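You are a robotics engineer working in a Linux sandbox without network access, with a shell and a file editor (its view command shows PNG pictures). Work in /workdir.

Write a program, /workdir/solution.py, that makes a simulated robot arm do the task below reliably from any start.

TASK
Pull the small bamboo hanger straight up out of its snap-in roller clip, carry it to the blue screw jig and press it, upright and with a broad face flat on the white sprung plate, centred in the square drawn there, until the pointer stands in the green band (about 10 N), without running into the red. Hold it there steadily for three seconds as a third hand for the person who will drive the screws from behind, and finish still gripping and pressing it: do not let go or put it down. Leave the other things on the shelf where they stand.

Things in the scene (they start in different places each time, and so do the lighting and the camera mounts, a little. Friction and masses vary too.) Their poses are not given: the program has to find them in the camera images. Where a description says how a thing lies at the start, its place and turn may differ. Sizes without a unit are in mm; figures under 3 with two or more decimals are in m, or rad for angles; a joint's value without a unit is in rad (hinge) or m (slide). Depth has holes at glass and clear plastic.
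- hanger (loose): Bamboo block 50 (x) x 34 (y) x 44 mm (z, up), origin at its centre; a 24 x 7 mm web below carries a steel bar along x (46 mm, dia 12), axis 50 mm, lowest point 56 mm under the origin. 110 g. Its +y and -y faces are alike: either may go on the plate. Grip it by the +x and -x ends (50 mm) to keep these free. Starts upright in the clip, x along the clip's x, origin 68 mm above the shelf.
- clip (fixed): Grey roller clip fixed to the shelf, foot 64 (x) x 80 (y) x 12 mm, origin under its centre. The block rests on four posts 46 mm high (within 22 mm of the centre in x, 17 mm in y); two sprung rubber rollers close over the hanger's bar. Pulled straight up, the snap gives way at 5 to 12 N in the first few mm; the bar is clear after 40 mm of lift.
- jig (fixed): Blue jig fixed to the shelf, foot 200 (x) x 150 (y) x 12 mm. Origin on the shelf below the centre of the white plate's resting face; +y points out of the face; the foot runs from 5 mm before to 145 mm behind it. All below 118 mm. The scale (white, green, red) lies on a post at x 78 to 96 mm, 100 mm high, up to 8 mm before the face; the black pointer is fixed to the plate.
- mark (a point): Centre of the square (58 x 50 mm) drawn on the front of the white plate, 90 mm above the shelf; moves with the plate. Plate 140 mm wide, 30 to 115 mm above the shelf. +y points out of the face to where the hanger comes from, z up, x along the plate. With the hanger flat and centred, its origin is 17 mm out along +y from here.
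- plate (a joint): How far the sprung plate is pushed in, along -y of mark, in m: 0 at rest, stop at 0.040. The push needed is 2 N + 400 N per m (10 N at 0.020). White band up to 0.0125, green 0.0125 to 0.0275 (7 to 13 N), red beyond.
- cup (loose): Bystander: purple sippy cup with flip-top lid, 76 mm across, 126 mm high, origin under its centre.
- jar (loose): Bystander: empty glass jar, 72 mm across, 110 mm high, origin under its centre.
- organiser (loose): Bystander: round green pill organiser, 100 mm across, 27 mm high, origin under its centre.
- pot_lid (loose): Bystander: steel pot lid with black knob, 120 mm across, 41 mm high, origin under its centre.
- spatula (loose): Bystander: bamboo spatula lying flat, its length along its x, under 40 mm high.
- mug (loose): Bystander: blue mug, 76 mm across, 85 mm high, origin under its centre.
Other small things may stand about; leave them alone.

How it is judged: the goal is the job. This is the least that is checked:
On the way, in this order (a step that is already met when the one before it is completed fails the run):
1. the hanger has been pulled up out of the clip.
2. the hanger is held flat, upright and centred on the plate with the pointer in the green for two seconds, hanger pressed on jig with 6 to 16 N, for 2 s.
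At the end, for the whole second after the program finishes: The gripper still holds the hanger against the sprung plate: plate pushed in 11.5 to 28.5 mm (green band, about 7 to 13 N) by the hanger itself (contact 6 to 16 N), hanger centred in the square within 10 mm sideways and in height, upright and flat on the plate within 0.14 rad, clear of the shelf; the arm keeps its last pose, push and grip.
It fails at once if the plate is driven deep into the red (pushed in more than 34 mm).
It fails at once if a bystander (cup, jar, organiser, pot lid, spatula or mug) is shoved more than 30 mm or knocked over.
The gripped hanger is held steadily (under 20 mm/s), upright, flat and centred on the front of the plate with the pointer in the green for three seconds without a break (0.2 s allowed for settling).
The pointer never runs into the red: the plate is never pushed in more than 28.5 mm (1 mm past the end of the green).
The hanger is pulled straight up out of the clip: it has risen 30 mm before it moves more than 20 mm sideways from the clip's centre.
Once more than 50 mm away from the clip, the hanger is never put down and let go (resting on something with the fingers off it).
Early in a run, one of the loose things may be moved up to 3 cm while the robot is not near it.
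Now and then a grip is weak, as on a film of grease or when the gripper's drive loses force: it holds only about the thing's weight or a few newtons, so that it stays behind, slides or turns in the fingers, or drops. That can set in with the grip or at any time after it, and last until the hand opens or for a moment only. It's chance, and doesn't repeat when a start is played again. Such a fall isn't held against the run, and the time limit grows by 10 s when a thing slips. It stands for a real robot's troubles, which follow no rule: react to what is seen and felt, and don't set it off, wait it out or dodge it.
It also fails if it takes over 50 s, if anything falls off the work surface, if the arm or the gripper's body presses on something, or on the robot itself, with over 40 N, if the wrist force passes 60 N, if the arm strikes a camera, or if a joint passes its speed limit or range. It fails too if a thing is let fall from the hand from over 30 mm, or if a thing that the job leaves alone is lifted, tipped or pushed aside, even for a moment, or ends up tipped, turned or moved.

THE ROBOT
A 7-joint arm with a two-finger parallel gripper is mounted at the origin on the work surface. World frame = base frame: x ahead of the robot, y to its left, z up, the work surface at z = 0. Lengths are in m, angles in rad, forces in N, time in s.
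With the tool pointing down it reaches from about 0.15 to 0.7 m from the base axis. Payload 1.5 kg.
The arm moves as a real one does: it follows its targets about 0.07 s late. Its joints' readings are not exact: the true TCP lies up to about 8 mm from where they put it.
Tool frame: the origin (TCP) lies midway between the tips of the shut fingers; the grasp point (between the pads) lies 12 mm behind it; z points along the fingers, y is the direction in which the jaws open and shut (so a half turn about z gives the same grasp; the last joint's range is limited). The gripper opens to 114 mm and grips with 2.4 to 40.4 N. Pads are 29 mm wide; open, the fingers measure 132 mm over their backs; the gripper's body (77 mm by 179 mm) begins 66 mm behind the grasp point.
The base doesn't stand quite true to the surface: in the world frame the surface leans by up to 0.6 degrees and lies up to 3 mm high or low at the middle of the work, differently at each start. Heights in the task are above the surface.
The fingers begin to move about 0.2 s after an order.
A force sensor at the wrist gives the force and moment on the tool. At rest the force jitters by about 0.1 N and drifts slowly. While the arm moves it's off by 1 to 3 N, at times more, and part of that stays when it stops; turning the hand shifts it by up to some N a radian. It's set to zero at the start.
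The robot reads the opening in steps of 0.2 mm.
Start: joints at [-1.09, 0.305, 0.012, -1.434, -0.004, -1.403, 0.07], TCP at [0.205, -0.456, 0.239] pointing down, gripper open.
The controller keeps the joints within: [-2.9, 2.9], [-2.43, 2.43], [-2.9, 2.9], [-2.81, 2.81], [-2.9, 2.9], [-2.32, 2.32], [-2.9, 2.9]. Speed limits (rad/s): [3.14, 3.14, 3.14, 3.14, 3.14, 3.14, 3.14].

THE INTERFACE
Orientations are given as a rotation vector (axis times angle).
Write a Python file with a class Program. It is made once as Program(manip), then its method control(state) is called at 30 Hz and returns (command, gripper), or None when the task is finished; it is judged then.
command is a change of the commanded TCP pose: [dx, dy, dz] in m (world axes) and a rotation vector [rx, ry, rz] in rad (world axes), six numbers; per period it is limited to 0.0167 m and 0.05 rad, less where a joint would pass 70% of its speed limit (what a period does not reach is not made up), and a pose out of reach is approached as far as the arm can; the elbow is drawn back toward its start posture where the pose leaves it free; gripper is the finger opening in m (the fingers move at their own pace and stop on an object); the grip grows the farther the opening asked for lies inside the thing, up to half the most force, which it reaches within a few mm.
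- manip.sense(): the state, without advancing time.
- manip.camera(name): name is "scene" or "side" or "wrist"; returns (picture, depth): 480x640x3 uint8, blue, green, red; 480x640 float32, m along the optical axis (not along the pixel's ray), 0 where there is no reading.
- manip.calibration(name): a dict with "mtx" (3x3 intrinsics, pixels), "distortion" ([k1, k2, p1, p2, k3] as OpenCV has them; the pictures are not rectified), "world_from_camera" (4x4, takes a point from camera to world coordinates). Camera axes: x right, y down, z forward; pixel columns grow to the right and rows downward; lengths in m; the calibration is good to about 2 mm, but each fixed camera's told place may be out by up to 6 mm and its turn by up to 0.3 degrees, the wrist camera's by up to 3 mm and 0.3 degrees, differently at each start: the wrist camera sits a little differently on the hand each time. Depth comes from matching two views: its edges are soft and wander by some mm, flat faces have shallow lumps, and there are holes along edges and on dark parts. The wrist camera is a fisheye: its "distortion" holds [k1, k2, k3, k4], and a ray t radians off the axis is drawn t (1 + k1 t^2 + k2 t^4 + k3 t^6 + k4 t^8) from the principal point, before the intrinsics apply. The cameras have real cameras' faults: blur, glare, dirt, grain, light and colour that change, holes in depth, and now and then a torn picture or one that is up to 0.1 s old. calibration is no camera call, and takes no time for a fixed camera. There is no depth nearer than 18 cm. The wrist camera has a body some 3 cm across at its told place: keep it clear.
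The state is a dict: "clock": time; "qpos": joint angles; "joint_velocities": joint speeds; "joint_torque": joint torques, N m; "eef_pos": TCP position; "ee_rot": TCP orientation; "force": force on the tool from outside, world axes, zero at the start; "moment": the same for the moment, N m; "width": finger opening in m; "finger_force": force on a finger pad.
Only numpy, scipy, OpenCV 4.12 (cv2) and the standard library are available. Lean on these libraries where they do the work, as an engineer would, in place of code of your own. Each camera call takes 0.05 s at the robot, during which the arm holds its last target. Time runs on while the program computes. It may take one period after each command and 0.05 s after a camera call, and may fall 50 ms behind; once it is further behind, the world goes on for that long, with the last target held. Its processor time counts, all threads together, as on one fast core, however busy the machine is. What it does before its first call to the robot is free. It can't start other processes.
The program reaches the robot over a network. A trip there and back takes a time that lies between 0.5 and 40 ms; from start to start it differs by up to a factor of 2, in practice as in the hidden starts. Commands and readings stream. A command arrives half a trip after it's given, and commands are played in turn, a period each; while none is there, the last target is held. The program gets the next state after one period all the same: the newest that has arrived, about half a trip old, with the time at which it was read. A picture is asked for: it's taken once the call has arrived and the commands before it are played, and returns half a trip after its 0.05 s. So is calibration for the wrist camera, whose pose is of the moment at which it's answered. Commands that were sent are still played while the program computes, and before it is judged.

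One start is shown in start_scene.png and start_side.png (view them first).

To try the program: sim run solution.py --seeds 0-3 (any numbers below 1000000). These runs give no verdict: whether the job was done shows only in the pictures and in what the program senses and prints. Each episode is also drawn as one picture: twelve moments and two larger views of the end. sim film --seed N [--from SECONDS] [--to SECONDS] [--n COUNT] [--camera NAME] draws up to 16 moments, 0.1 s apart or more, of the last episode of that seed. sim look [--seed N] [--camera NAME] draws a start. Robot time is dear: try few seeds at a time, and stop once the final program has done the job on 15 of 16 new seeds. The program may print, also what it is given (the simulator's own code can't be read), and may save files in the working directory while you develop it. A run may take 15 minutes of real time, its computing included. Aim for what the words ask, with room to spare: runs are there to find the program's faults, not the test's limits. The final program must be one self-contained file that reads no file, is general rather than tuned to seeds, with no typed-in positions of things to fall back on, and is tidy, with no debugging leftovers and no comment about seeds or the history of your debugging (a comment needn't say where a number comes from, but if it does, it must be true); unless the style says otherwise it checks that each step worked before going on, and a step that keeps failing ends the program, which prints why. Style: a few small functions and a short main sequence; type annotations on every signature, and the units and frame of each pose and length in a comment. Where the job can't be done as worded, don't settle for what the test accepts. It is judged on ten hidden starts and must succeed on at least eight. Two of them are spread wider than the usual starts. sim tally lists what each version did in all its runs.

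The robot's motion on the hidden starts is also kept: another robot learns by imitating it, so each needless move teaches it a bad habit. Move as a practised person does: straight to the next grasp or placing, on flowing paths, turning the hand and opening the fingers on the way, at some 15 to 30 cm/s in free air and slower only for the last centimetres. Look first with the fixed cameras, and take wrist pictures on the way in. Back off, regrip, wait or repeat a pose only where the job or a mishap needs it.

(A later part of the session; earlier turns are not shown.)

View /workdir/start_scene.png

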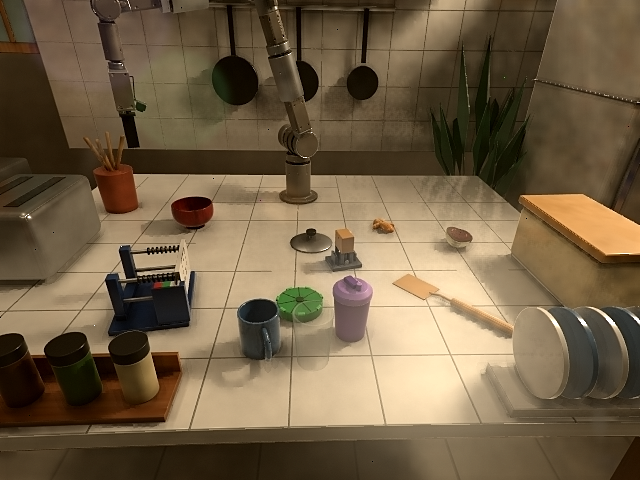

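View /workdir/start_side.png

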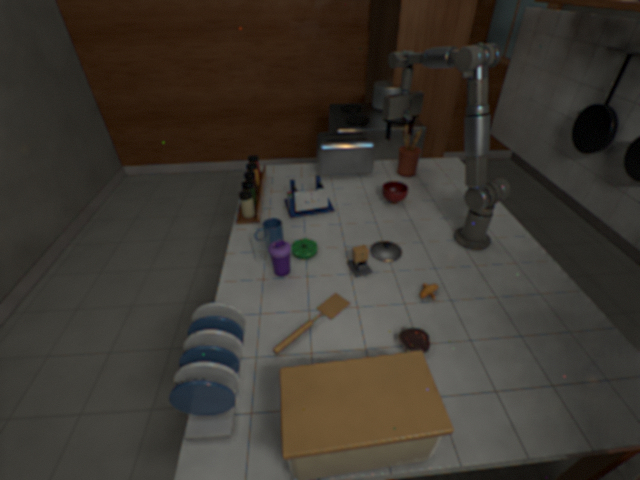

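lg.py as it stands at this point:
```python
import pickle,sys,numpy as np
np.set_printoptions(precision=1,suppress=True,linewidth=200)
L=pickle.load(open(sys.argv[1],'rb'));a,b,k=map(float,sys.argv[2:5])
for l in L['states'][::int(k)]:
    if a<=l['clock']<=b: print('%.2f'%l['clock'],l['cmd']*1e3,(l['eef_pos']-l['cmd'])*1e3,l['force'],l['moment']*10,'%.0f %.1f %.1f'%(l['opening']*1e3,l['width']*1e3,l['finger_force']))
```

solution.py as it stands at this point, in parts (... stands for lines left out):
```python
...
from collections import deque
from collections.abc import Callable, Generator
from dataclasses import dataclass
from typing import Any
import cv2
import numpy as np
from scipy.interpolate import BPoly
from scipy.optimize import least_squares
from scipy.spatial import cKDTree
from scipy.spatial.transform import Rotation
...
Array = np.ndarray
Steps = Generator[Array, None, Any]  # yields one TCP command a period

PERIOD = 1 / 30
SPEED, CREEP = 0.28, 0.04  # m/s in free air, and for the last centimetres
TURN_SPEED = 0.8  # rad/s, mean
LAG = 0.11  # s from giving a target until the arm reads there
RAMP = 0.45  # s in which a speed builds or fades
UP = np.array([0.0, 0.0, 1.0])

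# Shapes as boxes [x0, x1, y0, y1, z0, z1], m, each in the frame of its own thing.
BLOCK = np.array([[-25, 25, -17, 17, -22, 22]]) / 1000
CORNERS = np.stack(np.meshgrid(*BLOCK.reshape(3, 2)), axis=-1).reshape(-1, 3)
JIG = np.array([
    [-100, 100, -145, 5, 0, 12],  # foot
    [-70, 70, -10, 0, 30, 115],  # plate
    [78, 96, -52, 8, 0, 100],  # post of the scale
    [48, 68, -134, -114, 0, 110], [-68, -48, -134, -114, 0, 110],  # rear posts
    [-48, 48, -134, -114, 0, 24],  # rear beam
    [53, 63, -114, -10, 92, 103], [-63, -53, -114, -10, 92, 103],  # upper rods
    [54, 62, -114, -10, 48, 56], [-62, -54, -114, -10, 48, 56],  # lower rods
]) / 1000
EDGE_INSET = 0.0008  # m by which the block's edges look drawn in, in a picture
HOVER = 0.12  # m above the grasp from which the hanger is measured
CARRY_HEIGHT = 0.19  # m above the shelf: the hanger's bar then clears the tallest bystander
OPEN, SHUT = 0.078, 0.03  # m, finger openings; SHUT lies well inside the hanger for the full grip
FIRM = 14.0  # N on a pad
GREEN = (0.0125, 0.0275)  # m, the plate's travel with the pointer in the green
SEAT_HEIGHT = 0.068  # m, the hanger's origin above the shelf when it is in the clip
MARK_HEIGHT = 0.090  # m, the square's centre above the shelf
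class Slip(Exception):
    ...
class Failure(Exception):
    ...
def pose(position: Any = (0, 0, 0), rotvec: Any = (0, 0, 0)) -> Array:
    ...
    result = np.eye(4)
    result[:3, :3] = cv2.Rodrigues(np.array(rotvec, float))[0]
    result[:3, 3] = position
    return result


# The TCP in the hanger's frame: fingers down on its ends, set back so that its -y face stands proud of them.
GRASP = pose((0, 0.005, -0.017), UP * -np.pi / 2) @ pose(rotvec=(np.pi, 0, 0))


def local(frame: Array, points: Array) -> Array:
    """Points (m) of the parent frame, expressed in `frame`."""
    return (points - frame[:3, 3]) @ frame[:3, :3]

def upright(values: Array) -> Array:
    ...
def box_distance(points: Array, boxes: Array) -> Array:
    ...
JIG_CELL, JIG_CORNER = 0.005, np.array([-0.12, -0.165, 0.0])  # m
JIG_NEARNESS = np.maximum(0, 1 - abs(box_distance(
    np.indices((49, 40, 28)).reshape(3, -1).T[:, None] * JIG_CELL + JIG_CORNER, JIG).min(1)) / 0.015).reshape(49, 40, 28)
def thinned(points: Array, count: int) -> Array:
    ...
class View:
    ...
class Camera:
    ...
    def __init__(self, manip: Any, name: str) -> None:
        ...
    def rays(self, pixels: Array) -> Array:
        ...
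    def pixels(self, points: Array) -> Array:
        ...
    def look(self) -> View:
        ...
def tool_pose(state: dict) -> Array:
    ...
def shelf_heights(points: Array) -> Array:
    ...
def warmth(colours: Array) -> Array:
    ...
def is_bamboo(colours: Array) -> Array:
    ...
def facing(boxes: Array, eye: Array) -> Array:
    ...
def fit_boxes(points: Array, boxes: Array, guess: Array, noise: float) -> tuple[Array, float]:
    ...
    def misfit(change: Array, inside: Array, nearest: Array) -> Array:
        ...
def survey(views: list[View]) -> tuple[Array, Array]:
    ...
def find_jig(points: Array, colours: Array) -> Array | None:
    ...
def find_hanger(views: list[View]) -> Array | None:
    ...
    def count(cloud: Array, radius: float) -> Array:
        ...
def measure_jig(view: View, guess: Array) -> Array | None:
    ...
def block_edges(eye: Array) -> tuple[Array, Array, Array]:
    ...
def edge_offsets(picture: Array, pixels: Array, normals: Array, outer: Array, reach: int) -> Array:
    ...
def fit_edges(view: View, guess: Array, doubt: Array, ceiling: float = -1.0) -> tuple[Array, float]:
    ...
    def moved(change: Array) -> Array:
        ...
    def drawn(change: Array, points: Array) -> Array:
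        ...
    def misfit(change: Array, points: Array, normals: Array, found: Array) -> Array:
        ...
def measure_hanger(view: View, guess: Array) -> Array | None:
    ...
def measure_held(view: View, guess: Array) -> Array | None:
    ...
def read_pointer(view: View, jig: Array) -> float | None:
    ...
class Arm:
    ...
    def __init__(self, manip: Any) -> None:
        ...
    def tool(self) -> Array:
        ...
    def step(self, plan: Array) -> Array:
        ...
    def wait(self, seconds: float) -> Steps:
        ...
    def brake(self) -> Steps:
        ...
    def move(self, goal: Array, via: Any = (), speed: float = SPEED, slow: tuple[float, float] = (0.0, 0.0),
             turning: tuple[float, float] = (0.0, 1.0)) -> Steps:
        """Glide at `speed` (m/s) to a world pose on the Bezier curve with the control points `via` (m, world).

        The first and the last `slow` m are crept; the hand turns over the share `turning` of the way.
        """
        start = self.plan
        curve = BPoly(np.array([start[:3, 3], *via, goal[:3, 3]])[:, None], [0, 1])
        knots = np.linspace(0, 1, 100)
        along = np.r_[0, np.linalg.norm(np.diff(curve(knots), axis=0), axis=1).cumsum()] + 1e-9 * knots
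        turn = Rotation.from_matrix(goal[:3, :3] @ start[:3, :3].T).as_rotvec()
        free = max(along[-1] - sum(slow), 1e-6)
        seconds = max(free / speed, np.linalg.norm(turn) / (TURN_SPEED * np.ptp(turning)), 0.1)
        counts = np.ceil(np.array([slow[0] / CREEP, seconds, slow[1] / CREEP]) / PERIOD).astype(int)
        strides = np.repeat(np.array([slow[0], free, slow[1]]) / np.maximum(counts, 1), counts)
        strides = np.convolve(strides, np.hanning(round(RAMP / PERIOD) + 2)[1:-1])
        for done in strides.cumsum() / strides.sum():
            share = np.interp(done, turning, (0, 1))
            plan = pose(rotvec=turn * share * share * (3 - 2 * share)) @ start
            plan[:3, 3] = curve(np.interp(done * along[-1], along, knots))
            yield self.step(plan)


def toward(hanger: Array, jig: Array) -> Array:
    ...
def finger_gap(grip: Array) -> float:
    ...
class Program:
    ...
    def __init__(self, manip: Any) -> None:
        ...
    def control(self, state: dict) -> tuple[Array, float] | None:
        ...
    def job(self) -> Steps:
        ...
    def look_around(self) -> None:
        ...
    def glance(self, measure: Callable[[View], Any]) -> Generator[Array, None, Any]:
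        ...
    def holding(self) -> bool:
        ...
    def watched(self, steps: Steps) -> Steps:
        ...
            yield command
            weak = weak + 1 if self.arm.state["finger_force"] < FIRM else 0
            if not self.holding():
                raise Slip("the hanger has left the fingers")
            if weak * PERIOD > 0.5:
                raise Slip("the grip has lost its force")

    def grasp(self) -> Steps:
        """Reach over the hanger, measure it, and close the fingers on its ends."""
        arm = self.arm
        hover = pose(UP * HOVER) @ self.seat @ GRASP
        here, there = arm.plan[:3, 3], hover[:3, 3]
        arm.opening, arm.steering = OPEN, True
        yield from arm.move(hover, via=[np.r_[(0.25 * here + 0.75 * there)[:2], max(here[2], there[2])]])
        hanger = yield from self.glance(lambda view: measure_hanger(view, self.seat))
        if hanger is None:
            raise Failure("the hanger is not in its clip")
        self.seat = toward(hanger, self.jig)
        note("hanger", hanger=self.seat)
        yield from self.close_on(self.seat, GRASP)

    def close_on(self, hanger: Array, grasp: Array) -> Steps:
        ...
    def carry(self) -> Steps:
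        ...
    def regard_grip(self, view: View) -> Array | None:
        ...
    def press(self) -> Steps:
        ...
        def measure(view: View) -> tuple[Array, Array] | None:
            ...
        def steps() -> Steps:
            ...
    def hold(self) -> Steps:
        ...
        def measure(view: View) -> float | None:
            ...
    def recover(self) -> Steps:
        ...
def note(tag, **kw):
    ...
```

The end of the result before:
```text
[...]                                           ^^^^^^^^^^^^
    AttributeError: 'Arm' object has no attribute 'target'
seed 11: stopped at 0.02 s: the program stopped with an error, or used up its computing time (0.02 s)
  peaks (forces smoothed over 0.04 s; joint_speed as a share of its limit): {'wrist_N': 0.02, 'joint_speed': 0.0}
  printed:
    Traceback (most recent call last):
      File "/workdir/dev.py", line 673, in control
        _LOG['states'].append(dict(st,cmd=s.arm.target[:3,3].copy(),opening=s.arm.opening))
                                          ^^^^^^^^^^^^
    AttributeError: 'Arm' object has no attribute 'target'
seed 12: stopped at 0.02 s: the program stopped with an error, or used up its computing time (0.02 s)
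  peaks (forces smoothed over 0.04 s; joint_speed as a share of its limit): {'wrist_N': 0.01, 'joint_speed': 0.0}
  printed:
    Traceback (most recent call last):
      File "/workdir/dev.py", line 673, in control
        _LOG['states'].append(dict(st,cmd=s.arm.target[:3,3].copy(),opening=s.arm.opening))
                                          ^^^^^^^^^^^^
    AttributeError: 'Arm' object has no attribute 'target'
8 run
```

```bash
cd /workdir; sed -i 's/arm.target/arm.plan/' devtail.py; cat solution.py devtail.py > dev.py; sim run dev.py --seeds 5 | grep -v drawn; python3 lg.py $(ls -t data/run_* | head -1) 2.6 11 2
```

```text
seed 5: ran (8.54 s, 0.28 s of it while the program computed)
  peaks (forces smoothed over 0.04 s; joint_speed as a share of its limit): {'wrist_N': 5.68, 'joint_speed': 0.35}
  printed:
    0.01 coarse jig=[ 395.4 -158.7    0.4] r[  0.    0.  -11.4] hanger=[466.7 198.3  66.7] r[ 0.   0.  -8.5]
    3.44 mh share=0.8889 rough=[458.9 197.8  64.6] r[  0.    0.  165.9]
    3.44 hanger hanger=[458.3 199.9  64.6] r[ -0.    0.  -14.8]
    4.91 gripped grip=[  2.5   0.  -16.4] r[-179.8    0.3  -90.2] w=0.0501
    7.08 held? share=0.8824 d=[0.6 0.9 1.5] r[-1.2  0.1 -0.7]
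    Slip: the hanger and the jig cannot be made out.
    Stopped: slip.
    data/run_17992174315.pkl
1 run
2.61 [416.4  74.2 204.9] [-12.2 -28.4   4.1] [0.4 0.1 0.5] [-0.2 -0.1 -0.2] 78 78.0 0.0
2.67 [423.1  91.1 201.6] [-12.  -28.5   4.6] [0.8 0.3 0.9] [-0.1  0.  -0.1] 78 78.0 0.0
2.74 [429.8 108.  198.1] [-11.7 -28.5   5.2] [0.5 0.3 0.1] [-0.  -0.1 -0.1] 78 78.0 0.0
2.81 [436.5 124.9 194.3] [-11.5 -28.9   5.7] [0.7 0.1 0.4] [ 0.1 -0.1 -0. ] 78 78.0 0.0
2.88 [443.1 141.6 190.1] [-11.2 -29.7   6.3] [-0.1 -0.   0.1] [ 0.  -0.  -0.1] 78 78.0 0.0
2.94 [449.6 158.2 185.5] [-10.7 -30.7   6.9] [ 0.9 -0.7 -0.2] [-0.3 -0.1 -0.2] 78 78.0 0.0
3.01 [455.8 173.9 180.6] [ -9.9 -30.2   7.4] [ 0.6 -1.   0.1] [-0.2 -0.2 -0.1] 78 78.0 0.0
3.08 [461.  187.1 176. ] [ -8.4 -26.8   7.2] [ 0.2  0.2 -0.4] [0.1 0.1 0. ] 78 78.0 0.0
3.14 [464.6 196.3 172.6] [ -5.5 -19.2   6. ] [ 1.2 -0.4 -0.3] [ 0.5 -1.3 -0.1] 78 78.0 0.0
3.21 [466.6 201.2 170.6] [-5.3 -9.6  4.4] [0.7 0.2 1. ] [ 0.4 -0.1 -0.1] 78 78.0 0.0
3.27 [467.3 203.  169.9] [-4.4 -3.9  2.8] [-0.4  1.3  0.4] [ 0.8  0.3 -0.1] 78 78.0 0.0
3.34 [467.4 203.3 169.7] [-2.6 -4.   1.5] [ 0.   0.3 -0. ] [ 0.3 -0.1 -0. ] 78 78.0 0.0
3.41 [467.4 203.3 169.7] [-0.9 -6.   0.7] [-0.3  0.3 -0.1] [ 0.3  0.  -0.1] 78 78.0 0.0
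3.54 [467.4 203.3 169.7] [ 0.6 -9.9 -0.2] [ 0.7 -0.8 -0.2] [-0.6 -0.3 -0.1] 78 78.0 0.0
3.61 [467.2 203.3 169. ] [-0.1 -8.   0. ] [-0.3 -0.   0. ] [-0.1  0.2 -0. ] 78 78.0 0.0
3.67 [466.6 203.4 166.3] [ 0.9 -5.5  2.1] [0.3 0.2 0. ] [-0.1 -0.2 -0.1] 78 78.0 0.0
3.74 [465.4 203.7 160.4] [ 2.  -3.   6.4] [ 0.3 -0.4 -0.1] [-0.2  0.2 -0.1] 78 78.0 0.0
3.81 [463.8 204.  150.9] [ 4.7  0.3 12.1] [ 0.5 -0.2  0.8] [-0.2 -0.3 -0.1] 78 78.0 0.0
3.88 [462.3 204.3 138.6] [ 4.8  2.8 15.9] [0.7 0.1 0. ] [-0.1 -0.3 -0.1] 78 78.0 0.0
3.94 [461.1 204.5 124.9] [ 2.1  3.9 18. ] [-0.2 -0.   0.7] [-0.  -0.1 -0. ] 78 78.0 0.0
4.01 [460.4 204.6 110.9] [-0.1  4.3 18.8] [ 0.6  0.6 -0.2] [ 0.5  0.3 -0.1] 78 78.0 0.0
4.08 [459.9 204.7  97. ] [-0.3  3.4 19.5] [1.1 0.2 0.6] [-0.  -0.  -0.1] 78 78.0 0.0
4.14 [459.7 204.7  83.2] [-0.3  2.3 19.8] [-0.4 -0.1 -0.3] [-0.2 -0.1 -0.2] 78 78.0 0.0
4.21 [459.6 204.7  70.5] [-0.1  1.1 19.2] [ 0.7 -0.1  0.3] [-0.  -0.1 -0.1] 78 78.0 0.0
4.28 [459.6 204.8  60.2] [ 0.  0. 17.] [-0.   0.3 -0.2] [-0.1 -0.  -0. ] 78 78.0 0.0
4.34 [459.6 204.8  53.1] [-0.  -0.7 13.4] [ 0.7 -0.   0.4] [-0.1 -0.2 -0. ] 78 78.0 0.0
4.41 [459.6 204.8  49.4] [-0.1 -0.9  9.4] [ 0.7  0.1 -0.2] [-0.1 -0.4 -0. ] 30 78.0 0.0
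4.47 [459.6 204.8  48. ] [-0.3 -0.7  6.1] [ 0.2  0.5 -0.5] [ 0.  -0.1 -0. ] 30 78.0 0.0
4.54 [459.6 204.8  47.6] [-0.4  0.1  4.3] [ 0.1 -0.2 -0.2] [-0.1 -0.2 -0.1] 30 78.0 0.0
4.61 [459.6 204.8  47.6] [-0.3  0.3  3.4] [ 0.3  0.2 -0.1] [ 0.1 -0.1 -0.2] 30 77.5 0.0
4.67 [459.6 204.8  47.6] [ 0.  -0.9  2.7] [ 0.6 -0.1 -0.1] [-0.1 -0.1 -0.1] 30 72.6 0.0
4.74 [459.6 204.8  47.6] [-0.  -1.8  2.1] [0.5 0.2 0.2] [-0.1 -0.1 -0.1] 30 65.7 0.0
4.81 [459.6 204.8  47.6] [-0.2 -2.3  1.4] [ 0.2 -0.  -0.2] [-0.1 -0.1 -0.1] 30 58.5 0.0
4.88 [459.6 204.8  47.6] [-0.6 -2.5  0.7] [ 0.4 -0.2  0. ] [ 0.4  0.6 -0.1] 30 50.8 0.5
4.94 [459.6 204.8  47.6] [-0.8 -2.4  0.6] [0.3 0.3 2.7] [ 0.7  0.5 -0. ] 30 50.1 20.1
5.01 [459.6 204.8  47.7] [-0.8 -2.4  0.5] [0.3 0.3 3.3] [ 0.9  0.6 -0.1] 30 50.1 20.1
5.08 [459.6 204.8  48.3] [-0.7 -2.4 -0.1] [0.2 0.5 2.2] [ 0.8  0.6 -0.1] 30 50.1 20.1
5.14 [459.6 204.8  49.5] [-0.7 -2.4 -1.2] [0.3 0.3 0.2] [ 0.5  0.2 -0.1] 30 50.1 20.1
5.21 [459.6 204.8  52.1] [-0.8 -2.5 -3.7] [ 0.2  0.  -1.8] [ 0.6 -0.  -0. ] 30 50.1 20.1
5.28 [459.6 204.8  57.7] [-0.9 -2.6 -8.5] [ 1.7  0.4 -5.6] [ 0.9 -3.1 -0. ] 30 50.1 20.1
5.34 [459.6 204.8  67.2] [ -2.   -3.2 -14.9] [ 1.4  0.8 -6.5] [ 0.9 -2.2 -0. ] 30 50.1 20.1
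5.41 [459.6 204.7  80.9] [ -2.4  -2.4 -19.9] [ 0.6  2.2 -3.1] [ 3.5 -0.4 -0.1] 30 50.1 20.1
5.47 [459.6 204.6  97.7] [ -1.8  -2.8 -23.2] [ 0.5  0.  -2.9] [-0.2  0.1 -0.2] 30 50.1 20.1
5.54 [459.5 204.3 116.1] [ -1.3  -3.  -25.1] [ 0.6  0.1 -2.4] [-0.1 -0.  -0.1] 30 50.1 20.1
5.61 [459.3 203.  134.6] [ -0.5  -1.5 -25.7] [ 0.7  0.1 -2.2] [-0.1 -0.  -0.1] 30 50.1 20.1
5.67 [458.6 199.2 152.8] [  0.7   2.6 -25.8] [ 0.6 -0.2 -1.9] [ 0.5 -0.4 -0.1] 30 50.1 20.1
5.74 [457.1 190.2 168.8] [  1.6  10.1 -24.3] [ 0.5  1.8 -1.4] [ 0.9 -0.2 -0. ] 30 50.1 20.1
5.81 [454.6 175.6 179.9] [  2.7  19.3 -19.4] [0.4 1.4 0.4] [ 1.5 -0.2 -0.2] 30 50.1 20.1
5.88 [451.7 158.4 186.3] [  3.7  23.7 -13.6] [-0.4  0.2 -0.6] [0.8 0.2 0. ] 30 50.1 20.1
5.94 [448.6 140.5 190.1] [ 5.7 24.7 -8.5] [-0.5  0.3 -0.6] [ 0.1 -0.   0.1] 30 50.1 20.1
6.01 [445.5 122.2 192.2] [ 7.2 25.4 -5.7] [ 0.9 -0.5 -0.9] [ 0.1 -0.5  0. ] 30 50.1 20.1
6.08 [442.4 103.9 193.2] [ 6.6 25.9 -4.2] [ 0.3 -0.4 -0.6] [-0. -0. -0.] 30 50.1 20.1
6.14 [439.3  85.6 193.4] [ 6.2 26.5 -2.9] [ 0.4  0.5 -1.5] [ 0.  -0.2 -0.1] 30 50.1 20.1
6.21 [436.2  67.3 193. ] [ 5.5 27.  -1.8] [ 0.2 -0.1 -1.3] [ 0.1 -0.  -0. ] 30 50.1 20.1
6.28 [433.1  48.9 192.1] [ 5.2 27.5 -0.7] [-0.3  0.9 -1.4] [ 0. -0. -0.] 30 50.1 20.1
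6.34 [430.   30.6 190.7] [ 5.2 28.   0.2] [ 0.4 -0.2 -1.5] [ 0.2 -0.1 -0. ] 30 50.1 20.1
6.41 [426.9  12.4 189. ] [ 5.3 28.4  1.1] [ 0.6 -0.2 -1.4] [ 0.1 -0.2  0. ] 30 50.1 20.1
6.47 [423.8  -5.8 186.8] [ 5.3 28.7  1.9] [ 0.5 -0.4 -1.8] [ 0.1 -0.2 -0. ] 30 50.1 20.1
6.54 [420.7 -24.  184.4] [ 5.3 28.9  2.6] [ 0.8  0.1 -2.2] [-0.  -0.1 -0.1] 30 50.1 20.1
6.61 [417.6 -41.8 181.6] [ 5.3 28.7  3.3] [ 0.5  0.5 -2. ] [ 0.1 -0.   0. ] 30 50.1 20.1
6.67 [414.9 -57.9 178.8] [ 5.  26.9  3.6] [ 0.9 -0.1 -1.1] [-0.2 -0.3 -0.1] 30 50.1 20.1
6.74 [412.8 -70.4 176.5] [ 4.2 22.2  4. ] [-0.5 -1.  -1. ] [-0.2 -0.1 -0. ] 30 50.1 20.1
6.81 [411.5 -78.2 174.9] [ 2.8 13.7  4.3] [-0.1 -0.9 -1.4] [-1.1 -0.2  0. ] 30 50.1 20.1
6.88 [410.9 -81.8 174.2] [0.4 5.3 4.2] [ 0.3 -1.4 -1.6] [-2.1  0.2 -0.1] 30 50.1 20.1
6.94 [410.7 -82.7 174. ] [-0.9  4.4  2.9] [-0.4 -1.5 -1.7] [-1.7  0.6 -0. ] 30 50.1 20.1
7.01 [410.7 -82.7 174. ] [0.1 7.  1.5] [ 0.4 -0.4 -1.2] [-0.5  0.2 -0. ] 30 50.1 20.1
7.08 [410.7 -82.7 174. ] [2.  9.8 0.5] [ 0.2  1.6 -1.1] [ 2.  -0.3  0.1] 30 50.1 20.1
```

```bash
cd /workdir; cat > idn.py <<'E'
import pickle,numpy as np,glob
from scipy import signal
from scipy.optimize import least_squares
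np.set_printoptions(precision=3,suppress=True,linewidth=200)
def resp(p,u,t):
    w,z,b,d,tau=p[:5]
    ud=np.interp(t-d,t,u)-u[0]
    return signal.lsim(([b/w,1],np.polymul([1/w**2,2*z/w,1],[tau,1])),ud,t)[1]+u[0]
for f in sorted(glob.glob('data/run_*'))[1:4]:
    S=pickle.load(open(f,'rb'))['states'];t=np.array([s['clock'] for s in S]);c=np.array([s['cmd'] for s in S]);e=np.array([s['eef_pos'] for s in S])
    for ax in(1,0,2):
        tt=np.arange(1,7.6,.01);u=np.interp(tt,t[:-1],c[1:,ax]);y=np.interp(tt,t,e[:,ax])
        r=least_squares(lambda p:(resp(p,u,tt)+p[5]-y)[100:]*1e3,[14,.3,.1,.08,.03,0],bounds=([3,0,-3,0,.001,-1],[60,3,5,.3,.5,1]))
        print(ax,r.x,r.fun.std())
E
python3 idn.py
```

```text
1 [14.02   0.231  3.66   0.07   0.298  0.003] 2.283958886213139
0 [18.978  0.367  5.     0.07   0.3   -0.001] 1.92889044179472
2 [25.003  0.284  1.597  0.087  0.08   0.001] 1.8029047428038518
1 [10.142  0.228  1.076  0.     0.206  0.003] 4.194707014608771
0 [18.575  0.144  1.487  0.053  0.18  -0.   ] 1.2693374695284083
2 [20.137  0.386  2.64   0.08   0.15   0.001] 1.8617659552408712
1 [13.163  0.221  2.657  0.063  0.245  0.004] 2.535629580811725
0 [44.831  0.055  3.572  0.059  0.192  0.001] 1.2452111985724996
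2 [60.     0.241  1.376  0.14   0.001  0.001] 1.8169059043080555
```

```bash
cd /workdir; python3 - <<'E'
s=open('solution.py').read()
s=s.replace("np.convolve(strides, np.hanning(round(RAMP / PERIOD) + 2)[1:-1])","np.convolve(strides, RAMP)")
s=s.replace("RAMP = 0.45  # s in which a speed builds or fades","RAMP = np.convolve(np.ones(14), [1, 2, 2, 1])  # spreads a change of speed over one swing of the arm (0.47 s)")
a=s.index("        weak = 0\n");b=s.index("    def grasp(")
s=s[:a]+'''        weak = 0
        while self.holding():
            weak = weak + 1 if self.arm.state["finger_force"] < FIRM else 0
            if weak * PERIOD > 0.5:
                raise Slip("the grip has lost its force")
            try:
                yield next(steps)
            except StopIteration as end:
                return end.value
        raise Slip("the hanger has left the fingers")

'''+s[b:]
open('solution.py','w').write(s)
E
cat solution.py devtail.py > dev.py; sim run dev.py --seeds 5-8 | grep -v drawn; python3 lg.py $(ls -t data/run_* | head -1) 6.3 11 2
```

```text
seed 5: ran (15.22 s, 0.62 s of it while the program computed)
  peaks (forces smoothed over 0.04 s; joint_speed as a share of its limit): {'wrist_N': 9.96, 'joint_speed': 0.35}
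  printed:
    0.01 coarse jig=[ 395.4 -158.7    0.4] r[  0.    0.  -11.4] hanger=[466.7 198.3  66.7] r[ 0.   0.  -8.5]
    3.80 mh share=0.9048 rough=[458.4 198.3  64.7] r[  0.    0.  163.6]
    3.80 hanger hanger=[457.7 200.8  64.7] r[ -0.    0.  -16.5]
    5.37 gripped grip=[  3.3   0.  -16.2] r[-179.8    0.3  -90.2] w=0.0508
    7.63 held? share=0.9412 d=[0.5 0.2 1.6] r[-0.9  0.3  0.5]
    7.63 gate jig=[ 390.5 -155.6   -7.5] r[  0.    0.  -11.4] seen=[  3.1  -0.5 -17.8] r[ 1.793e+02  1.000e-01 -9.070e+01] gap=0.0053
    10.16 pressed push=9.6008 zero=0.2249 err=[ 0.0182 -0.0011 -0.0004]
    10.26 inhold share=0.8824 d=[ 0.1  0.3 -0. ] r[-0. -0. -0.]
    10.26 pointer match=0.1257 dip=0.4353 at=0.015
    10.26 travel travel=0.02 f=9.8197
    13.72 inhold share=0.9412 d=[ 0.1  0.3 -0. ] r[-0.  -0.  -0.1]
    13.72 pointer match=0.1277 dip=0.5641 at=0.015
    13.72 travel travel=0.02 f=9.9111
    data/run_17992175299.pkl
seed 6: ran (7.56 s, 0.28 s of it while the program computed)
  peaks (forces smoothed over 0.04 s; joint_speed as a share of its limit): {'wrist_N': 2.45, 'joint_speed': 0.32}
  printed:
    0.02 coarse jig=[ 4.420e+02 -2.768e+02  3.000e-01] r[ 0.   0.  16.6] hanger=[588.  258.5  67.6] r[ 0.  0. -9.]
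    4.02 mh share=0.8235 rough=[580.  257.9  70.7] r[  0.    0.  170.9]
    4.02 hanger hanger=[579.  259.9  70.7] r[-0.   0.  -7.1]
    5.57 gripped grip=[  3.3   0.  -16.5] r[-179.8    0.4  -90. ] w=0.0501
    Slip: the hanger has left the fingers.
    Stopped: slip.
    data/run_17992175402.pkl
seed 7: ran (16.42 s, 0.35 s of it while the program computed)
  peaks (forces smoothed over 0.04 s; joint_speed as a share of its limit): {'wrist_N': 8.62, 'joint_speed': 0.34}
  printed:
    0.02 coarse jig=[ 611.4 -279.3    0.7] r[  0.    0.  -10.1] hanger=[505.1 340.2  67.9] r[ 0.   0.  -8.8]
    4.22 mh share=0.8889 rough=[503.4 340.6  69.3] r[  0.    0.  161.6]
    4.22 hanger hanger=[502.2 343.2  69.3] r[ -0.   -0.  -17.8]
    5.78 gripped grip=[  2.6   0.  -17.1] r[-179.5    0.4  -90.3] w=0.0499
    8.97 held? share=0.9216 d=[ 1.4 -1.1  1. ] r[-1.6  0.   0.4]
    8.97 gate jig=[ 616.5 -274.3   -5.6] r[ 0.   0.  -9.4] seen=[  3.7  -1.4 -18.1] r[178.9   0.4 -90.7] gap=0.0057
    11.45 pressed push=8.2829 zero=-0.0531 err=[ 0.0171 -0.0006 -0.0004]
    11.55 inhold share=0.9412 d=[-0.  -0.7 -0. ] r[-0.  -0.  -0.1]
    11.55 pointer match=0.1381 dip=0.5521 at=0.0185
    11.55 travel travel=0.0165 f=8.1935
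    15.03 inhold share=1.0 d=[-0.1 -0.7 -0. ] r[-0.  -0.  -0.1]
    15.03 pointer match=0.1377 dip=0.5624 at=0.0185
    15.03 travel travel=0.0165 f=8.4669
    data/run_17992175359.pkl
seed 8: ran (7.58 s, 0.47 s of it while the program computed)
  peaks (forces smoothed over 0.04 s; joint_speed as a share of its limit): {'wrist_N': 4.3, 'joint_speed': 0.23}
  printed:
    0.02 coarse jig=[ 481.8 -121.9    0.7] r[  0.    0.  -11.7] hanger=[594.9 175.3  67.5] r[ 0.   0.  22.6]
    3.98 mh share=0.902 rough=[584.3 180.4  66.6] r[   0.     0.  -155.5]
    3.98 hanger hanger=[583.5 182.4  66.6] r[-0.   0.  21.4]
    5.55 gripped grip=[  2.5   0.  -17. ] r[179.9   0.4 -90.2] w=0.0499
    Slip: the hanger has left the fingers.
    Stopped: slip.
    data/run_17992175399.pkl
4 run
```

```bash
cd /workdir; python3 lg.py data/run_17992175402.pkl 5.4 7 1; echo; python3 lg.py data/run_17992175399.pkl 5.4 7 1; echo; python3 lg.py data/run_17992175299.pkl 7 11 2; sim film --seed 8 --from 6 --to 7.5 --n 12
```

```text
5.40 [579.6 264.8  53.7] [ 0.9 -2.4  1.5] [ 0.  -0.   0.3] [0.1 0.2 0. ] 30 66.6 0.0
5.43 [579.6 264.8  53.7] [ 0.8 -2.2  1.3] [0.1 0.1 0.2] [0.1 0.1 0. ] 30 63.1 0.0
5.47 [579.6 264.8  53.7] [ 0.6 -2.   1.1] [0.2 0.1 0.3] [0.1 0.2 0.1] 30 59.4 0.0
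5.50 [579.6 264.8  53.7] [ 0.5 -1.9  0.8] [0.1 0.  0.4] [0.1 0.1 0. ] 30 55.7 0.0
5.53 [579.6 264.8  53.7] [ 0.1 -1.8  0.6] [-0.6  0.   0.8] [-0.   0.7  0.1] 30 51.7 0.0
5.57 [579.6 264.8  53.7] [-0.1 -1.8  0.5] [-0.2 -0.4  0.7] [-0.6  1.4  0. ] 30 50.1 20.1
5.60 [579.6 264.8  53.8] [-0.1 -1.8  0.5] [-0.2 -0.1  1.8] [0.1 1.  0.1] 30 50.1 20.1
5.63 [579.6 264.8  53.8] [-0.1 -1.8  0.4] [0.1 0.1 1.9] [0.3 0.9 0.1] 30 50.1 20.1
5.67 [579.6 264.8  54. ] [-0.1 -1.8  0.3] [0.1 0.  2.3] [0.5 0.7 0.1] 30 50.1 20.1
5.70 [579.6 264.8  54.2] [-0.1 -1.8  0. ] [0.2 0.3 2.4] [ 0.6  0.4 -0. ] 30 50.1 20.1
5.73 [579.6 264.8  54.5] [-0.2 -1.8 -0.3] [-0.3  0.4  2.3] [ 0.4  0.1 -0.2] 30 49.9 20.3
5.77 [579.6 264.8  55. ] [-0.3 -2.1 -1. ] [ 0.1 -0.1  1.2] [ 0.2  0.2 -0.1] 30 49.9 11.6
5.80 [579.6 264.8  55.6] [-0.3 -2.1 -1.6] [ 0.1 -0.  -0.1] [0.4 0.1 0. ] 30 49.9 10.1
5.83 [579.6 264.8  56.6] [-0.3 -2.1 -2.6] [ 0.1 -0.  -0.8] [ 0.1 -0.1 -0.1] 30 49.9 9.8
5.87 [579.6 264.8  58.2] [-0.3 -2.1 -3.9] [ 0.2  0.  -1.1] [ 0.1 -0.2 -0.1] 30 49.9 9.7
5.90 [579.6 264.8  60.4] [-0.3 -2.1 -5.7] [ 0.2  0.1 -1. ] [ 0.1 -0.2 -0.1] 30 49.9 9.7
5.93 [579.6 264.8  63.3] [-0.3 -2.2 -7.9] [ 0.2  0.1 -0.8] [ 0.1 -0.1 -0.1] 30 49.9 9.7
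5.97 [579.6 264.8  66.9] [ -0.3  -2.2 -10.6] [ 0.2  0.1 -1.1] [-0.  -0.3 -0.1] 30 49.9 9.7
6.00 [579.6 264.8  71.1] [ -0.3  -2.2 -13.6] [ 0.2  0.1 -1.8] [-0.1 -0.3  0.1] 30 49.9 9.7
6.03 [579.6 264.8  76. ] [ -0.2  -2.  -16.4] [ 0.2  0.1 -2. ] [ 0.1 -0.2 -0.1] 30 49.9 9.7
6.07 [579.6 264.8  81.6] [ -0.2  -2.  -18.4] [ 0.1  0.  -1.6] [ 0.1 -0.5 -0.1] 30 49.9 9.7
6.10 [579.6 264.8  87.8] [ -0.3  -2.  -20. ] [-0.6 -0.3 -1.2] [-0.1 -0.1  0.1] 30 49.9 9.7
6.13 [579.5 264.7  94.5] [ -0.2  -1.9 -21.2] [ 0.1  0.1 -1.1] [0.1 0.1 0. ] 30 49.9 9.7
6.17 [579.5 264.6 101.8] [ -0.2  -1.8 -22.4] [-0.  -0.1 -1.5] [-0.1 -0.1  0.1] 30 49.9 9.7
6.20 [579.4 264.4 109.7] [  0.1  -1.6 -23.7] [-0.5  0.4 -0.9] [ 0.  -0.3 -0.1] 30 49.9 9.7
6.23 [579.3 264.  118.2] [  0.3  -1.2 -25. ] [-0.5  0.6  0.3] [ 0.2  0.1 -0. ] 30 45.7 0.0

5.42 [581.7 187.1  49.6] [ 1.3 -4.9  0.7] [ 0.1 -0.2 -0.1] [-0.2 -0.1  0. ] 30 64.0 0.0
5.45 [581.7 187.1  49.6] [ 1.1 -4.8  0.6] [ 0.2 -0.2  0.2] [-0.3 -0.1 -0. ] 30 60.3 0.0
5.48 [581.7 187.1  49.6] [ 0.8 -4.1  0.4] [ 0.  -0.3  0.2] [-0.2 -0.   0.1] 30 56.6 0.0
5.52 [581.7 187.1  49.6] [ 0.4 -3.3  0.2] [ 0.3  0.  -0.1] [0.1 0.  0. ] 30 52.7 0.0
5.55 [581.7 187.1  49.6] [ 0.1 -2.6  0.1] [ 0.2 -0.3  0.3] [-0.7 -0.1  0. ] 30 49.9 20.1
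5.58 [581.7 187.1  49.6] [ 0.  -2.4  0. ] [ 0.6 -0.5  0.6] [-2.1 -1.  -0.1] 30 49.9 20.1
5.62 [581.7 187.1  49.6] [ 0.  -2.4 -0. ] [ 0.7 -0.6  1.2] [-2.1 -1.1 -0.1] 30 49.9 20.1
5.65 [581.7 187.1  49.8] [ 0.  -2.4 -0.2] [ 0.5 -0.2  1.6] [-1.  -0.5 -0. ] 30 49.9 20.1
5.68 [581.7 187.1  50. ] [ 0.1 -2.5 -0.4] [0.4 0.1 1.6] [ 0.2 -0.  -0.1] 30 49.9 20.1
5.72 [581.7 187.1  50.4] [ 0.1 -2.5 -0.8] [ 0.5 -0.3  1.2] [-1.3 -0.5  0. ] 30 49.9 20.1
5.75 [581.7 187.1  50.8] [-0.  -2.4 -1.2] [ 0.7 -0.6  0.5] [-1.7 -0.8 -0.1] 30 49.9 20.2
5.78 [581.7 187.1  51.4] [ 0.  -2.4 -1.8] [ 0.7 -0.5 -0.4] [-1.6 -0.9 -0.1] 30 49.9 20.2
5.82 [581.7 187.1  52.4] [-0.  -2.4 -2.8] [ 0.7 -0.6 -1.4] [-1.8 -1.  -0. ] 30 49.9 20.2
5.85 [581.7 187.1  54. ] [-0.1 -2.3 -4.2] [ 0.6 -0.8 -1.9] [-1.7 -0.9 -0.1] 30 49.9 20.2
5.88 [581.7 187.1  56.2] [-0.2 -1.9 -6.1] [ 0.3 -0.5 -2.5] [-1.1 -0.7 -0.1] 30 49.9 20.2
5.92 [581.7 187.1  59. ] [-0.4 -1.4 -8.6] [ 0.3 -0.4 -3. ] [-0.8 -0.6 -0.2] 30 49.9 20.2
5.95 [581.7 187.1  62.5] [ -0.5  -1.  -11.5] [ 0.9 -0.1 -3.6] [-0.4 -1.4 -0.2] 30 49.9 20.2
5.98 [581.7 187.1  66.7] [ -0.6  -0.7 -14.6] [ 1.4 -0.2 -4. ] [ 0.1 -2.1 -0.2] 30 49.9 20.2
6.02 [581.7 187.1  71.5] [ -0.7  -0.5 -17.4] [ 1.6  0.2 -4.3] [ 0.8 -3.1 -0.1] 30 49.9 20.2
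6.05 [581.7 187.1  77. ] [ -0.8  -0.3 -19.6] [ 0.9 -0.2 -4.6] [ 0.9 -3.3 -0.1] 30 49.9 20.2
6.08 [581.7 187.1  83. ] [ -0.8  -0.2 -21.2] [ 1.   0.1 -4.1] [ 1.  -3.1 -0.1] 30 49.9 20.2
6.12 [581.7 187.   89.6] [ -0.7  -0.2 -22.6] [ 1.1  0.2 -3.6] [ 0.8 -2.5 -0.1] 30 49.9 20.2
6.15 [581.7 187.   96.8] [ -0.7  -0.2 -23.9] [ 1.2  0.2 -3.8] [ 0.6 -1.8 -0.1] 30 49.9 20.2
6.18 [581.6 186.9 104.6] [ -0.8  -0.2 -25.4] [ 0.6  0.8 -3.5] [ 0.4 -1.2 -0.2] 30 49.9 20.2
6.22 [581.6 186.8 112.9] [ -1.   -0.1 -27. ] [-0.4  0.5 -3.5] [ 0.1 -0.5 -0.1] 30 49.4 20.0
6.25 [581.5 186.5 121.6] [ -0.7   0.1 -28.1] [-0.4  0.2 -0.5] [-0.  0.  0.] 30 42.5 0.0

7.00 [423.   -9.6 186.5] [ 5.2 28.7  2.1] [ 1.   0.2 -1.4] [ 0.3 -0.1  0. ] 30 50.8 19.8
7.07 [420.  -27.2 184. ] [ 5.2 28.4  2.7] [ 0.  -0.2 -1.2] [ 0.1 -0.1 -0. ] 30 50.8 19.8
7.13 [417.4 -42.8 181.5] [ 4.8 26.1  3. ] [-0.5 -0.6 -1.1] [-0.1 -0.1  0.1] 30 50.8 19.8
7.20 [415.3 -55.7 179.3] [ 4.1 22.1  3. ] [-0.5  0.6 -1.4] [-0.  -0.2 -0. ] 30 50.8 19.8
7.27 [413.5 -66.  177.4] [ 3.2 16.5  3.5] [ 0.7 -1.4 -1. ] [-0.9  0.  -0. ] 30 50.8 19.8
7.33 [412.2 -73.7 175.9] [ 1.9 11.9  4. ] [-0.4 -1.4 -1. ] [-1.5  0.   0. ] 30 50.8 19.8
7.40 [411.4 -78.9 174.8] [0.7 9.8 4.1] [-0.  -1.3 -0.7] [-0.3  0.6 -0.1] 30 50.8 19.8
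7.47 [410.9 -81.4 174.3] [0.7 7.8 3. ] [ 0.5 -0.9 -1.3] [-0.6 -0.1  0. ] 30 50.8 19.8
7.53 [410.8 -82.  174.2] [0.6 6.9 1.5] [ 0.1 -0.6 -1.3] [-0.5 -0.1  0.1] 30 50.8 19.8
7.60 [410.8 -82.  174.2] [0.9 7.7 0.2] [ 0.4  0.  -1.8] [ 0.2 -0.2  0. ] 30 50.8 19.8
7.79 [410.8 -82.  174.1] [ 0.1  4.8 -1. ] [ 0.1 -0.4 -1.1] [-0.3  0.  -0.1] 30 50.8 19.8
7.86 [410.8 -82.  173.1] [-0.   4.3 -0.2] [ 0.2  0.3 -1.4] [ 0.5 -0.1 -0. ] 30 50.8 19.8
7.92 [410.5 -82.2 170.3] [0.3 4.1 1.8] [ 0.4  0.1 -1.1] [ 0.4 -0.1 -0. ] 30 50.8 19.8
7.99 [410.2 -82.4 165.5] [0.8 4.3 4.3] [ 0.6  0.2 -1. ] [ 0.1 -0.2 -0.1] 30 50.8 19.8
8.06 [409.7 -82.8 158.9] [1.  3.3 6.8] [ 0.7  0.1 -0.7] [-0.1 -0.2 -0. ] 30 50.8 19.8
8.12 [409.  -83.2 150.4] [1.1 2.  9.4] [ 0.7 -0.1 -1.1] [ 0.1 -0.2 -0. ] 30 50.8 19.8
8.19 [408.3 -83.7 140. ] [ 1.1  1.5 12.1] [ 0.6  0.  -1. ] [ 0.1 -0.1 -0. ] 30 50.8 19.8
8.26 [407.4 -84.5 127.8] [ 1.2  1.3 15. ] [ 0.8  0.7 -0.9] [ 0.1 -0.1 -0. ] 30 50.8 19.8
8.32 [406.4 -85.4 114.6] [ 1.3  1.5 17. ] [ 0.7  0.5 -0.8] [ 0.1 -0.3 -0.1] 30 50.8 19.8
8.39 [405.4 -86.8 101.5] [ 1.2  1.9 17.9] [ 0.4 -0.1 -1.8] [ 0.1 -0.3 -0. ] 30 50.8 19.8
8.46 [404.2 -89.2  88.5] [ 1.2  3.  18.3] [ 0.7  0.5 -1.6] [ 0.2 -0.1 -0. ] 30 50.8 19.8
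8.53 [402.8 -93.9  77.1] [ 1.3  5.8 17.4] [ 0.1  0.4 -1.9] [ 0.2 -0.2 -0. ] 30 50.8 19.8
8.59 [ 400.9 -101.8   69.8] [ 1.7 10.2 13.3] [ 0.8  1.7 -2. ] [ 0.7 -0.3 -0. ] 30 50.8 19.8
8.66 [ 399.1 -110.6   66.8] [ 1.5 12.3  8.3] [ 0.5  0.8 -2.4] [ 0.7 -0.2  0. ] 30 50.8 19.8
8.72 [ 397.5 -118.3   65.7] [ 1.3 10.9  5.7] [ 1.2 -0.1 -2. ] [-0.3  0.1  0. ] 30 50.8 19.8
8.79 [ 396.2 -124.6   65.2] [1.3 8.5 4.4] [ 1.  -0.1 -1.3] [-0.1 -0.1 -0. ] 30 50.8 19.8
8.86 [ 395.2 -129.5   65. ] [0.9 5.3 3.3] [ 0.2 -0.9 -1.5] [-1.   0.1 -0.1] 30 50.8 19.8
8.93 [ 394.5 -132.9   64.9] [0.7 4.3 2.5] [ 0.5 -0.3 -1.3] [-0.5 -0.2 -0. ] 30 50.8 19.8
8.99 [ 394.  -135.6   64.9] [0.1 4.6 1.8] [ 0.1 -0.3 -1.2] [-0.1 -0.  -0. ] 30 50.8 19.8
9.06 [ 393.5 -138.2   64.8] [-0.3  5.3  1.5] [ 0.2  0.2 -1.3] [ 0.2 -0.2 -0.1] 30 50.8 19.8
9.12 [ 392.9 -140.8   64.8] [-0.1  7.3  1.4] [ 0.6  2.  -1.2] [ 3.1 -1.2 -0.3] 30 50.8 19.7
9.19 [ 392.4 -143.4   64.8] [0.9 9.5 1.2] [ 1.   3.7 -1. ] [ 5.7 -1.  -1.7] 30 50.8 19.7
9.26 [ 391.9 -146.    64.8] [1.1 8.8 1.1] [ 0.3  3.8 -0.9] [ 6.6 -0.2 -1.2] 30 50.6 19.7
9.32 [ 391.4 -148.4   64.8] [1.7 8.3 0.9] [ 1.   5.7 -0.5] [ 8.9 -0.5 -1.4] 30 50.6 19.7
9.39 [ 391.  -150.5   64.8] [1.7 7.2 0.7] [ 0.6  6.2 -0.7] [10.8 -0.3 -1.7] 30 50.6 19.7
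9.46 [ 390.6 -152.2   64.8] [2.  6.2 0.6] [ 1.2  7.3 -0.7] [11.9 -1.8 -2.1] 30 50.3 19.8
9.53 [ 390.4 -153.5   64.8] [1.9 5.5 0.6] [ 1.1  7.5 -0.1] [13.4 -1.6 -1.5] 30 50.1 20.0
9.59 [ 390.2 -154.4   64.8] [1.8 5.  0.5] [1.1 7.8 0.6] [14.3 -1.6 -1.6] 30 50.1 20.0
9.66 [ 390.1 -155.    64.8] [1.7 4.4 0.4] [1.6 8.4 0.7] [15.1 -2.1 -1.7] 30 50.1 20.0
9.72 [ 390.  -155.2   64.8] [1.6 3.8 0.4] [2.  8.9 0.4] [15.6 -2.3 -1.5] 30 50.1 20.0
9.79 [ 390.  -155.2   64.8] [1.5 3.2 0.4] [2.  8.9 0.6] [15.9 -2.7 -1.1] 30 50.1 20.0
9.86 [ 390.  -155.2   64.8] [1.4 2.9 0.3] [1.9 9.2 0.7] [16.2 -2.7 -1.1] 30 50.1 20.0
9.93 [ 390.  -155.2   64.8] [1.4 2.5 0.3] [1.9 9.5 0.7] [16.3 -2.6 -1.2] 30 50.1 20.0
9.99 [ 390.  -155.2   64.8] [1.3 2.2 0.3] [1.9 9.4 1. ] [16.7 -2.6 -1.1] 30 50.1 20.0
10.06 [ 390.  -155.2   64.8] [1.3 1.9 0.2] [2.  9.4 0.5] [16.8 -2.8 -1.1] 30 50.1 20.0
10.12 [ 390.  -155.2   64.8] [1.2 1.7 0.2] [1.9 9.6 0.5] [16.9 -2.7 -1.1] 30 50.1 20.0
10.19 [ 390.  -155.2   64.8] [1.2 1.4 0.1] [1.9 9.8 0.6] [17.1 -2.7 -1. ] 30 50.1 20.0
10.26 [ 390.  -155.2   64.8] [1.2 1.3 0.1] [1.8 9.7 0.5] [17.  -2.5 -1. ] 30 50.1 20.0
10.39 [ 390.  -155.2   64.8] [1.2 1.3 0.1] [1.7 9.7 0.5] [17.1 -2.3 -1.1] 30 50.1 20.0
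10.46 [ 390.  -155.2   64.8] [1.2 1.3 0. ] [1.6 9.7 0.4] [17.1 -2.3 -1.2] 30 50.1 20.0
10.53 [ 390.  -155.2   64.8] [ 1.2  1.2 -0. ] [1.5 9.7 0.5] [17.3 -2.2 -0.6] 30 50.1 20.1
10.59 [ 390.  -155.2   64.8] [ 1.3  1.2 -0. ] [1.4 9.8 0.4] [17.3 -1.9 -0.8] 30 50.1 20.0
10.66 [ 390.  -155.2   64.8] [ 1.3  1.2 -0.1] [1.4 9.7 0.3] [17.3 -1.8 -0.9] 30 50.1 20.0
10.72 [ 390.  -155.2   64.8] [ 1.3  1.2 -0.1] [1.4 9.8 0.4] [17.3 -1.8 -0.8] 30 50.1 20.0
10.79 [ 390.  -155.2   64.8] [ 1.3  1.2 -0.1] [1.4 9.8 0.4] [17.5 -1.6 -0.9] 30 50.1 20.0
10.86 [ 390.  -155.2   64.8] [ 1.3  1.2 -0.1] [ 1.3 10.   0.3] [17.5 -1.5 -1. ] 30 50.1 20.0
10.93 [ 390.  -155.2   64.8] [ 1.4  1.2 -0.2] [1.  9.8 0.4] [17.5 -1.5 -0.9] 30 50.1 20.0
10.99 [ 390.  -155.2   64.8] [ 1.4  1.2 -0.2] [1.2 9.8 0.4] [17.5 -1.4 -0.9] 30 50.1 20.0
picture: /workdir/pics/part_0_8.png
```

```bash
cd /workdir; sed -i 's/GRASP = pose((0, 0.005, -0.017)/GRASP = pose((0, 0.006, -0.017)/' solution.py; cat > exp.py <<'E'

def _job(s):
    arm=s.arm; s.look_around(); yield from s.grasp()
    g=arm.plan.copy(); arm.steering=False
    yield from arm.move(pose(UP*.05)@g,speed=.1); note('out'); s.wrist.look()
    yield from arm.move(pose(-UP*.006)@g,speed=.03); note('in'); yield from arm.wait(.3); s.wrist.look()
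    yield from arm.move(pose(UP*.05)@g,speed=.1); note('out'); 
    arm.opening=arm.state['width']-.0001; yield from arm.wait(.5); note('weak',f=arm.state['finger_force'])
    yield from arm.move(pose(-UP*.006)@g,speed=.03); note('in'); yield from arm.wait(.3); s.wrist.look()
    arm.opening=OPEN; yield from arm.wait(.6); s.wrist.look()
    yield from s.grasp()
    k=0;n=np.random.default_rng(int(s.seat[0,3]*1e5)).integers(32,60)
    try:
        for c in s.carry():
            k+=1
            if k==n: arm.opening=.056; note('drop')
            yield c
    except Slip: pass
    yield from arm.wait(.2); yield from arm.brake(); yield from arm.wait(1)
    s.wrist.look();s.scene.look();s.side.look()
_P.job=_job
E
cat solution.py devtail.py exp.py > dev.py; sim run dev.py --seeds 9-11
```

```text
seed 9: ran (21.33 s, 0.39 s of it while the program computed)
  peaks (forces smoothed over 0.04 s; joint_speed as a share of its limit): {'wrist_N': 15.91, 'joint_speed': 0.23}
  printed:
    0.02 coarse jig=[ 5.265e+02 -2.251e+02 -2.000e-01] r[  0.    0.  -19.3] hanger=[602.5  71.2  67.9] r[ 0.   0.  18.7]
    3.55 mh share=0.549 rough=[600.3  72.4  65.6] r[   0.     0.  -159.7]
    3.55 hanger hanger=[599.7  74.1  65.6] r[-0.   0.  21.3]
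    5.13 gripped grip=[  5.4   0.  -16.6] r[-179.8    0.3  -90. ] w=0.0501
    6.20 out
    8.72 in
    10.20 out
    10.70 weak f=9.0373
    13.13 in
    15.29 mh share=0.7451 rough=[601.7  73.8  65.2] r[   0.     0.  -158.8]
    15.29 hanger hanger=[601.2  75.3  65.2] r[-0.   0.  22.2]
    16.84 gripped grip=[  5.6   0.  -18.6] r[-1.798e+02  1.000e-01 -9.010e+01] w=0.0499
    18.48 drop
    data/run_17992176393.pkl
seed 10: ran (21.27 s, 0.38 s of it while the program computed)
  peaks (forces smoothed over 0.04 s; joint_speed as a share of its limit): {'wrist_N': 23.28, 'joint_speed': 0.41}
  printed:
    0.01 coarse jig=[ 531.1 -160.6    0.6] r[ 0.   0.  -7.7] hanger=[462.5 152.3  66.3] r[  0.    0.  -20.6]
    3.49 mh share=0.902 rough=[460.8 149.9  66.8] r[  0.    0.  153.4]
    3.49 hanger hanger=[460.3 152.4  66.8] r[ -0.    0.  -23.1]
    5.03 gripped grip=[  4.5   0.  -16.2] r[-179.8    0.4  -90. ] w=0.0499
    6.10 out
    8.60 in
    10.07 out
    10.57 weak f=11.2671
    13.01 in
    15.14 mh share=0.7843 rough=[464.2 149.7  67.2] r[  0.    0.  157.6]
    15.14 hanger hanger=[464.9 151.6  67.2] r[ -0.    0.  -23.8]
    16.68 gripped grip=[  4.9   0.  -16.7] r[-179.8    0.3  -90.1] w=0.0499
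    18.45 drop
    data/run_17992176380.pkl
seed 11: ran (21.69 s, 0.57 s of it while the program computed)
  peaks (forces smoothed over 0.04 s; joint_speed as a share of its limit): {'wrist_N': 17.84, 'joint_speed': 0.4}
  printed:
    0.02 coarse jig=[ 5.319e+02 -2.875e+02 -3.000e-01] r[0.  0.  0.9] hanger=[440.8 291.7  69.4] r[  0.    0.  -24.4]
    4.15 mh share=0.8889 rough=[432.1 302.   60.6] r[  0.    0.  148.9]
    4.15 hanger hanger=[431.8 304.1  60.6] r[ -0.    0.  -31.7]
    5.77 gripped grip=[  4.8   0.  -17.1] r[-179.5    0.4  -89.9] w=0.0499
    6.83 out
    9.34 in
    10.82 out
    11.32 weak f=8.4755
    13.75 in
    15.91 mh share=0.9216 rough=[430.9 303.1  60.4] r[  0.    0.  150.8]
    15.91 hanger hanger=[431.4 304.1  60.4] r[ -0.    0.  -31.8]
    17.45 gripped grip=[  5.9   0.  -17.2] r[-179.7    0.3  -90.2] w=0.0499
    18.88 drop
    data/run_17992176393.pkl
seed 9 drawn, picture: /workdir/pics/film_23_9.png
seed 10 drawn, picture: /workdir/pics/film_23_10.png
seed 11 drawn, picture: /workdir/pics/film_23_11.png
3 run
```

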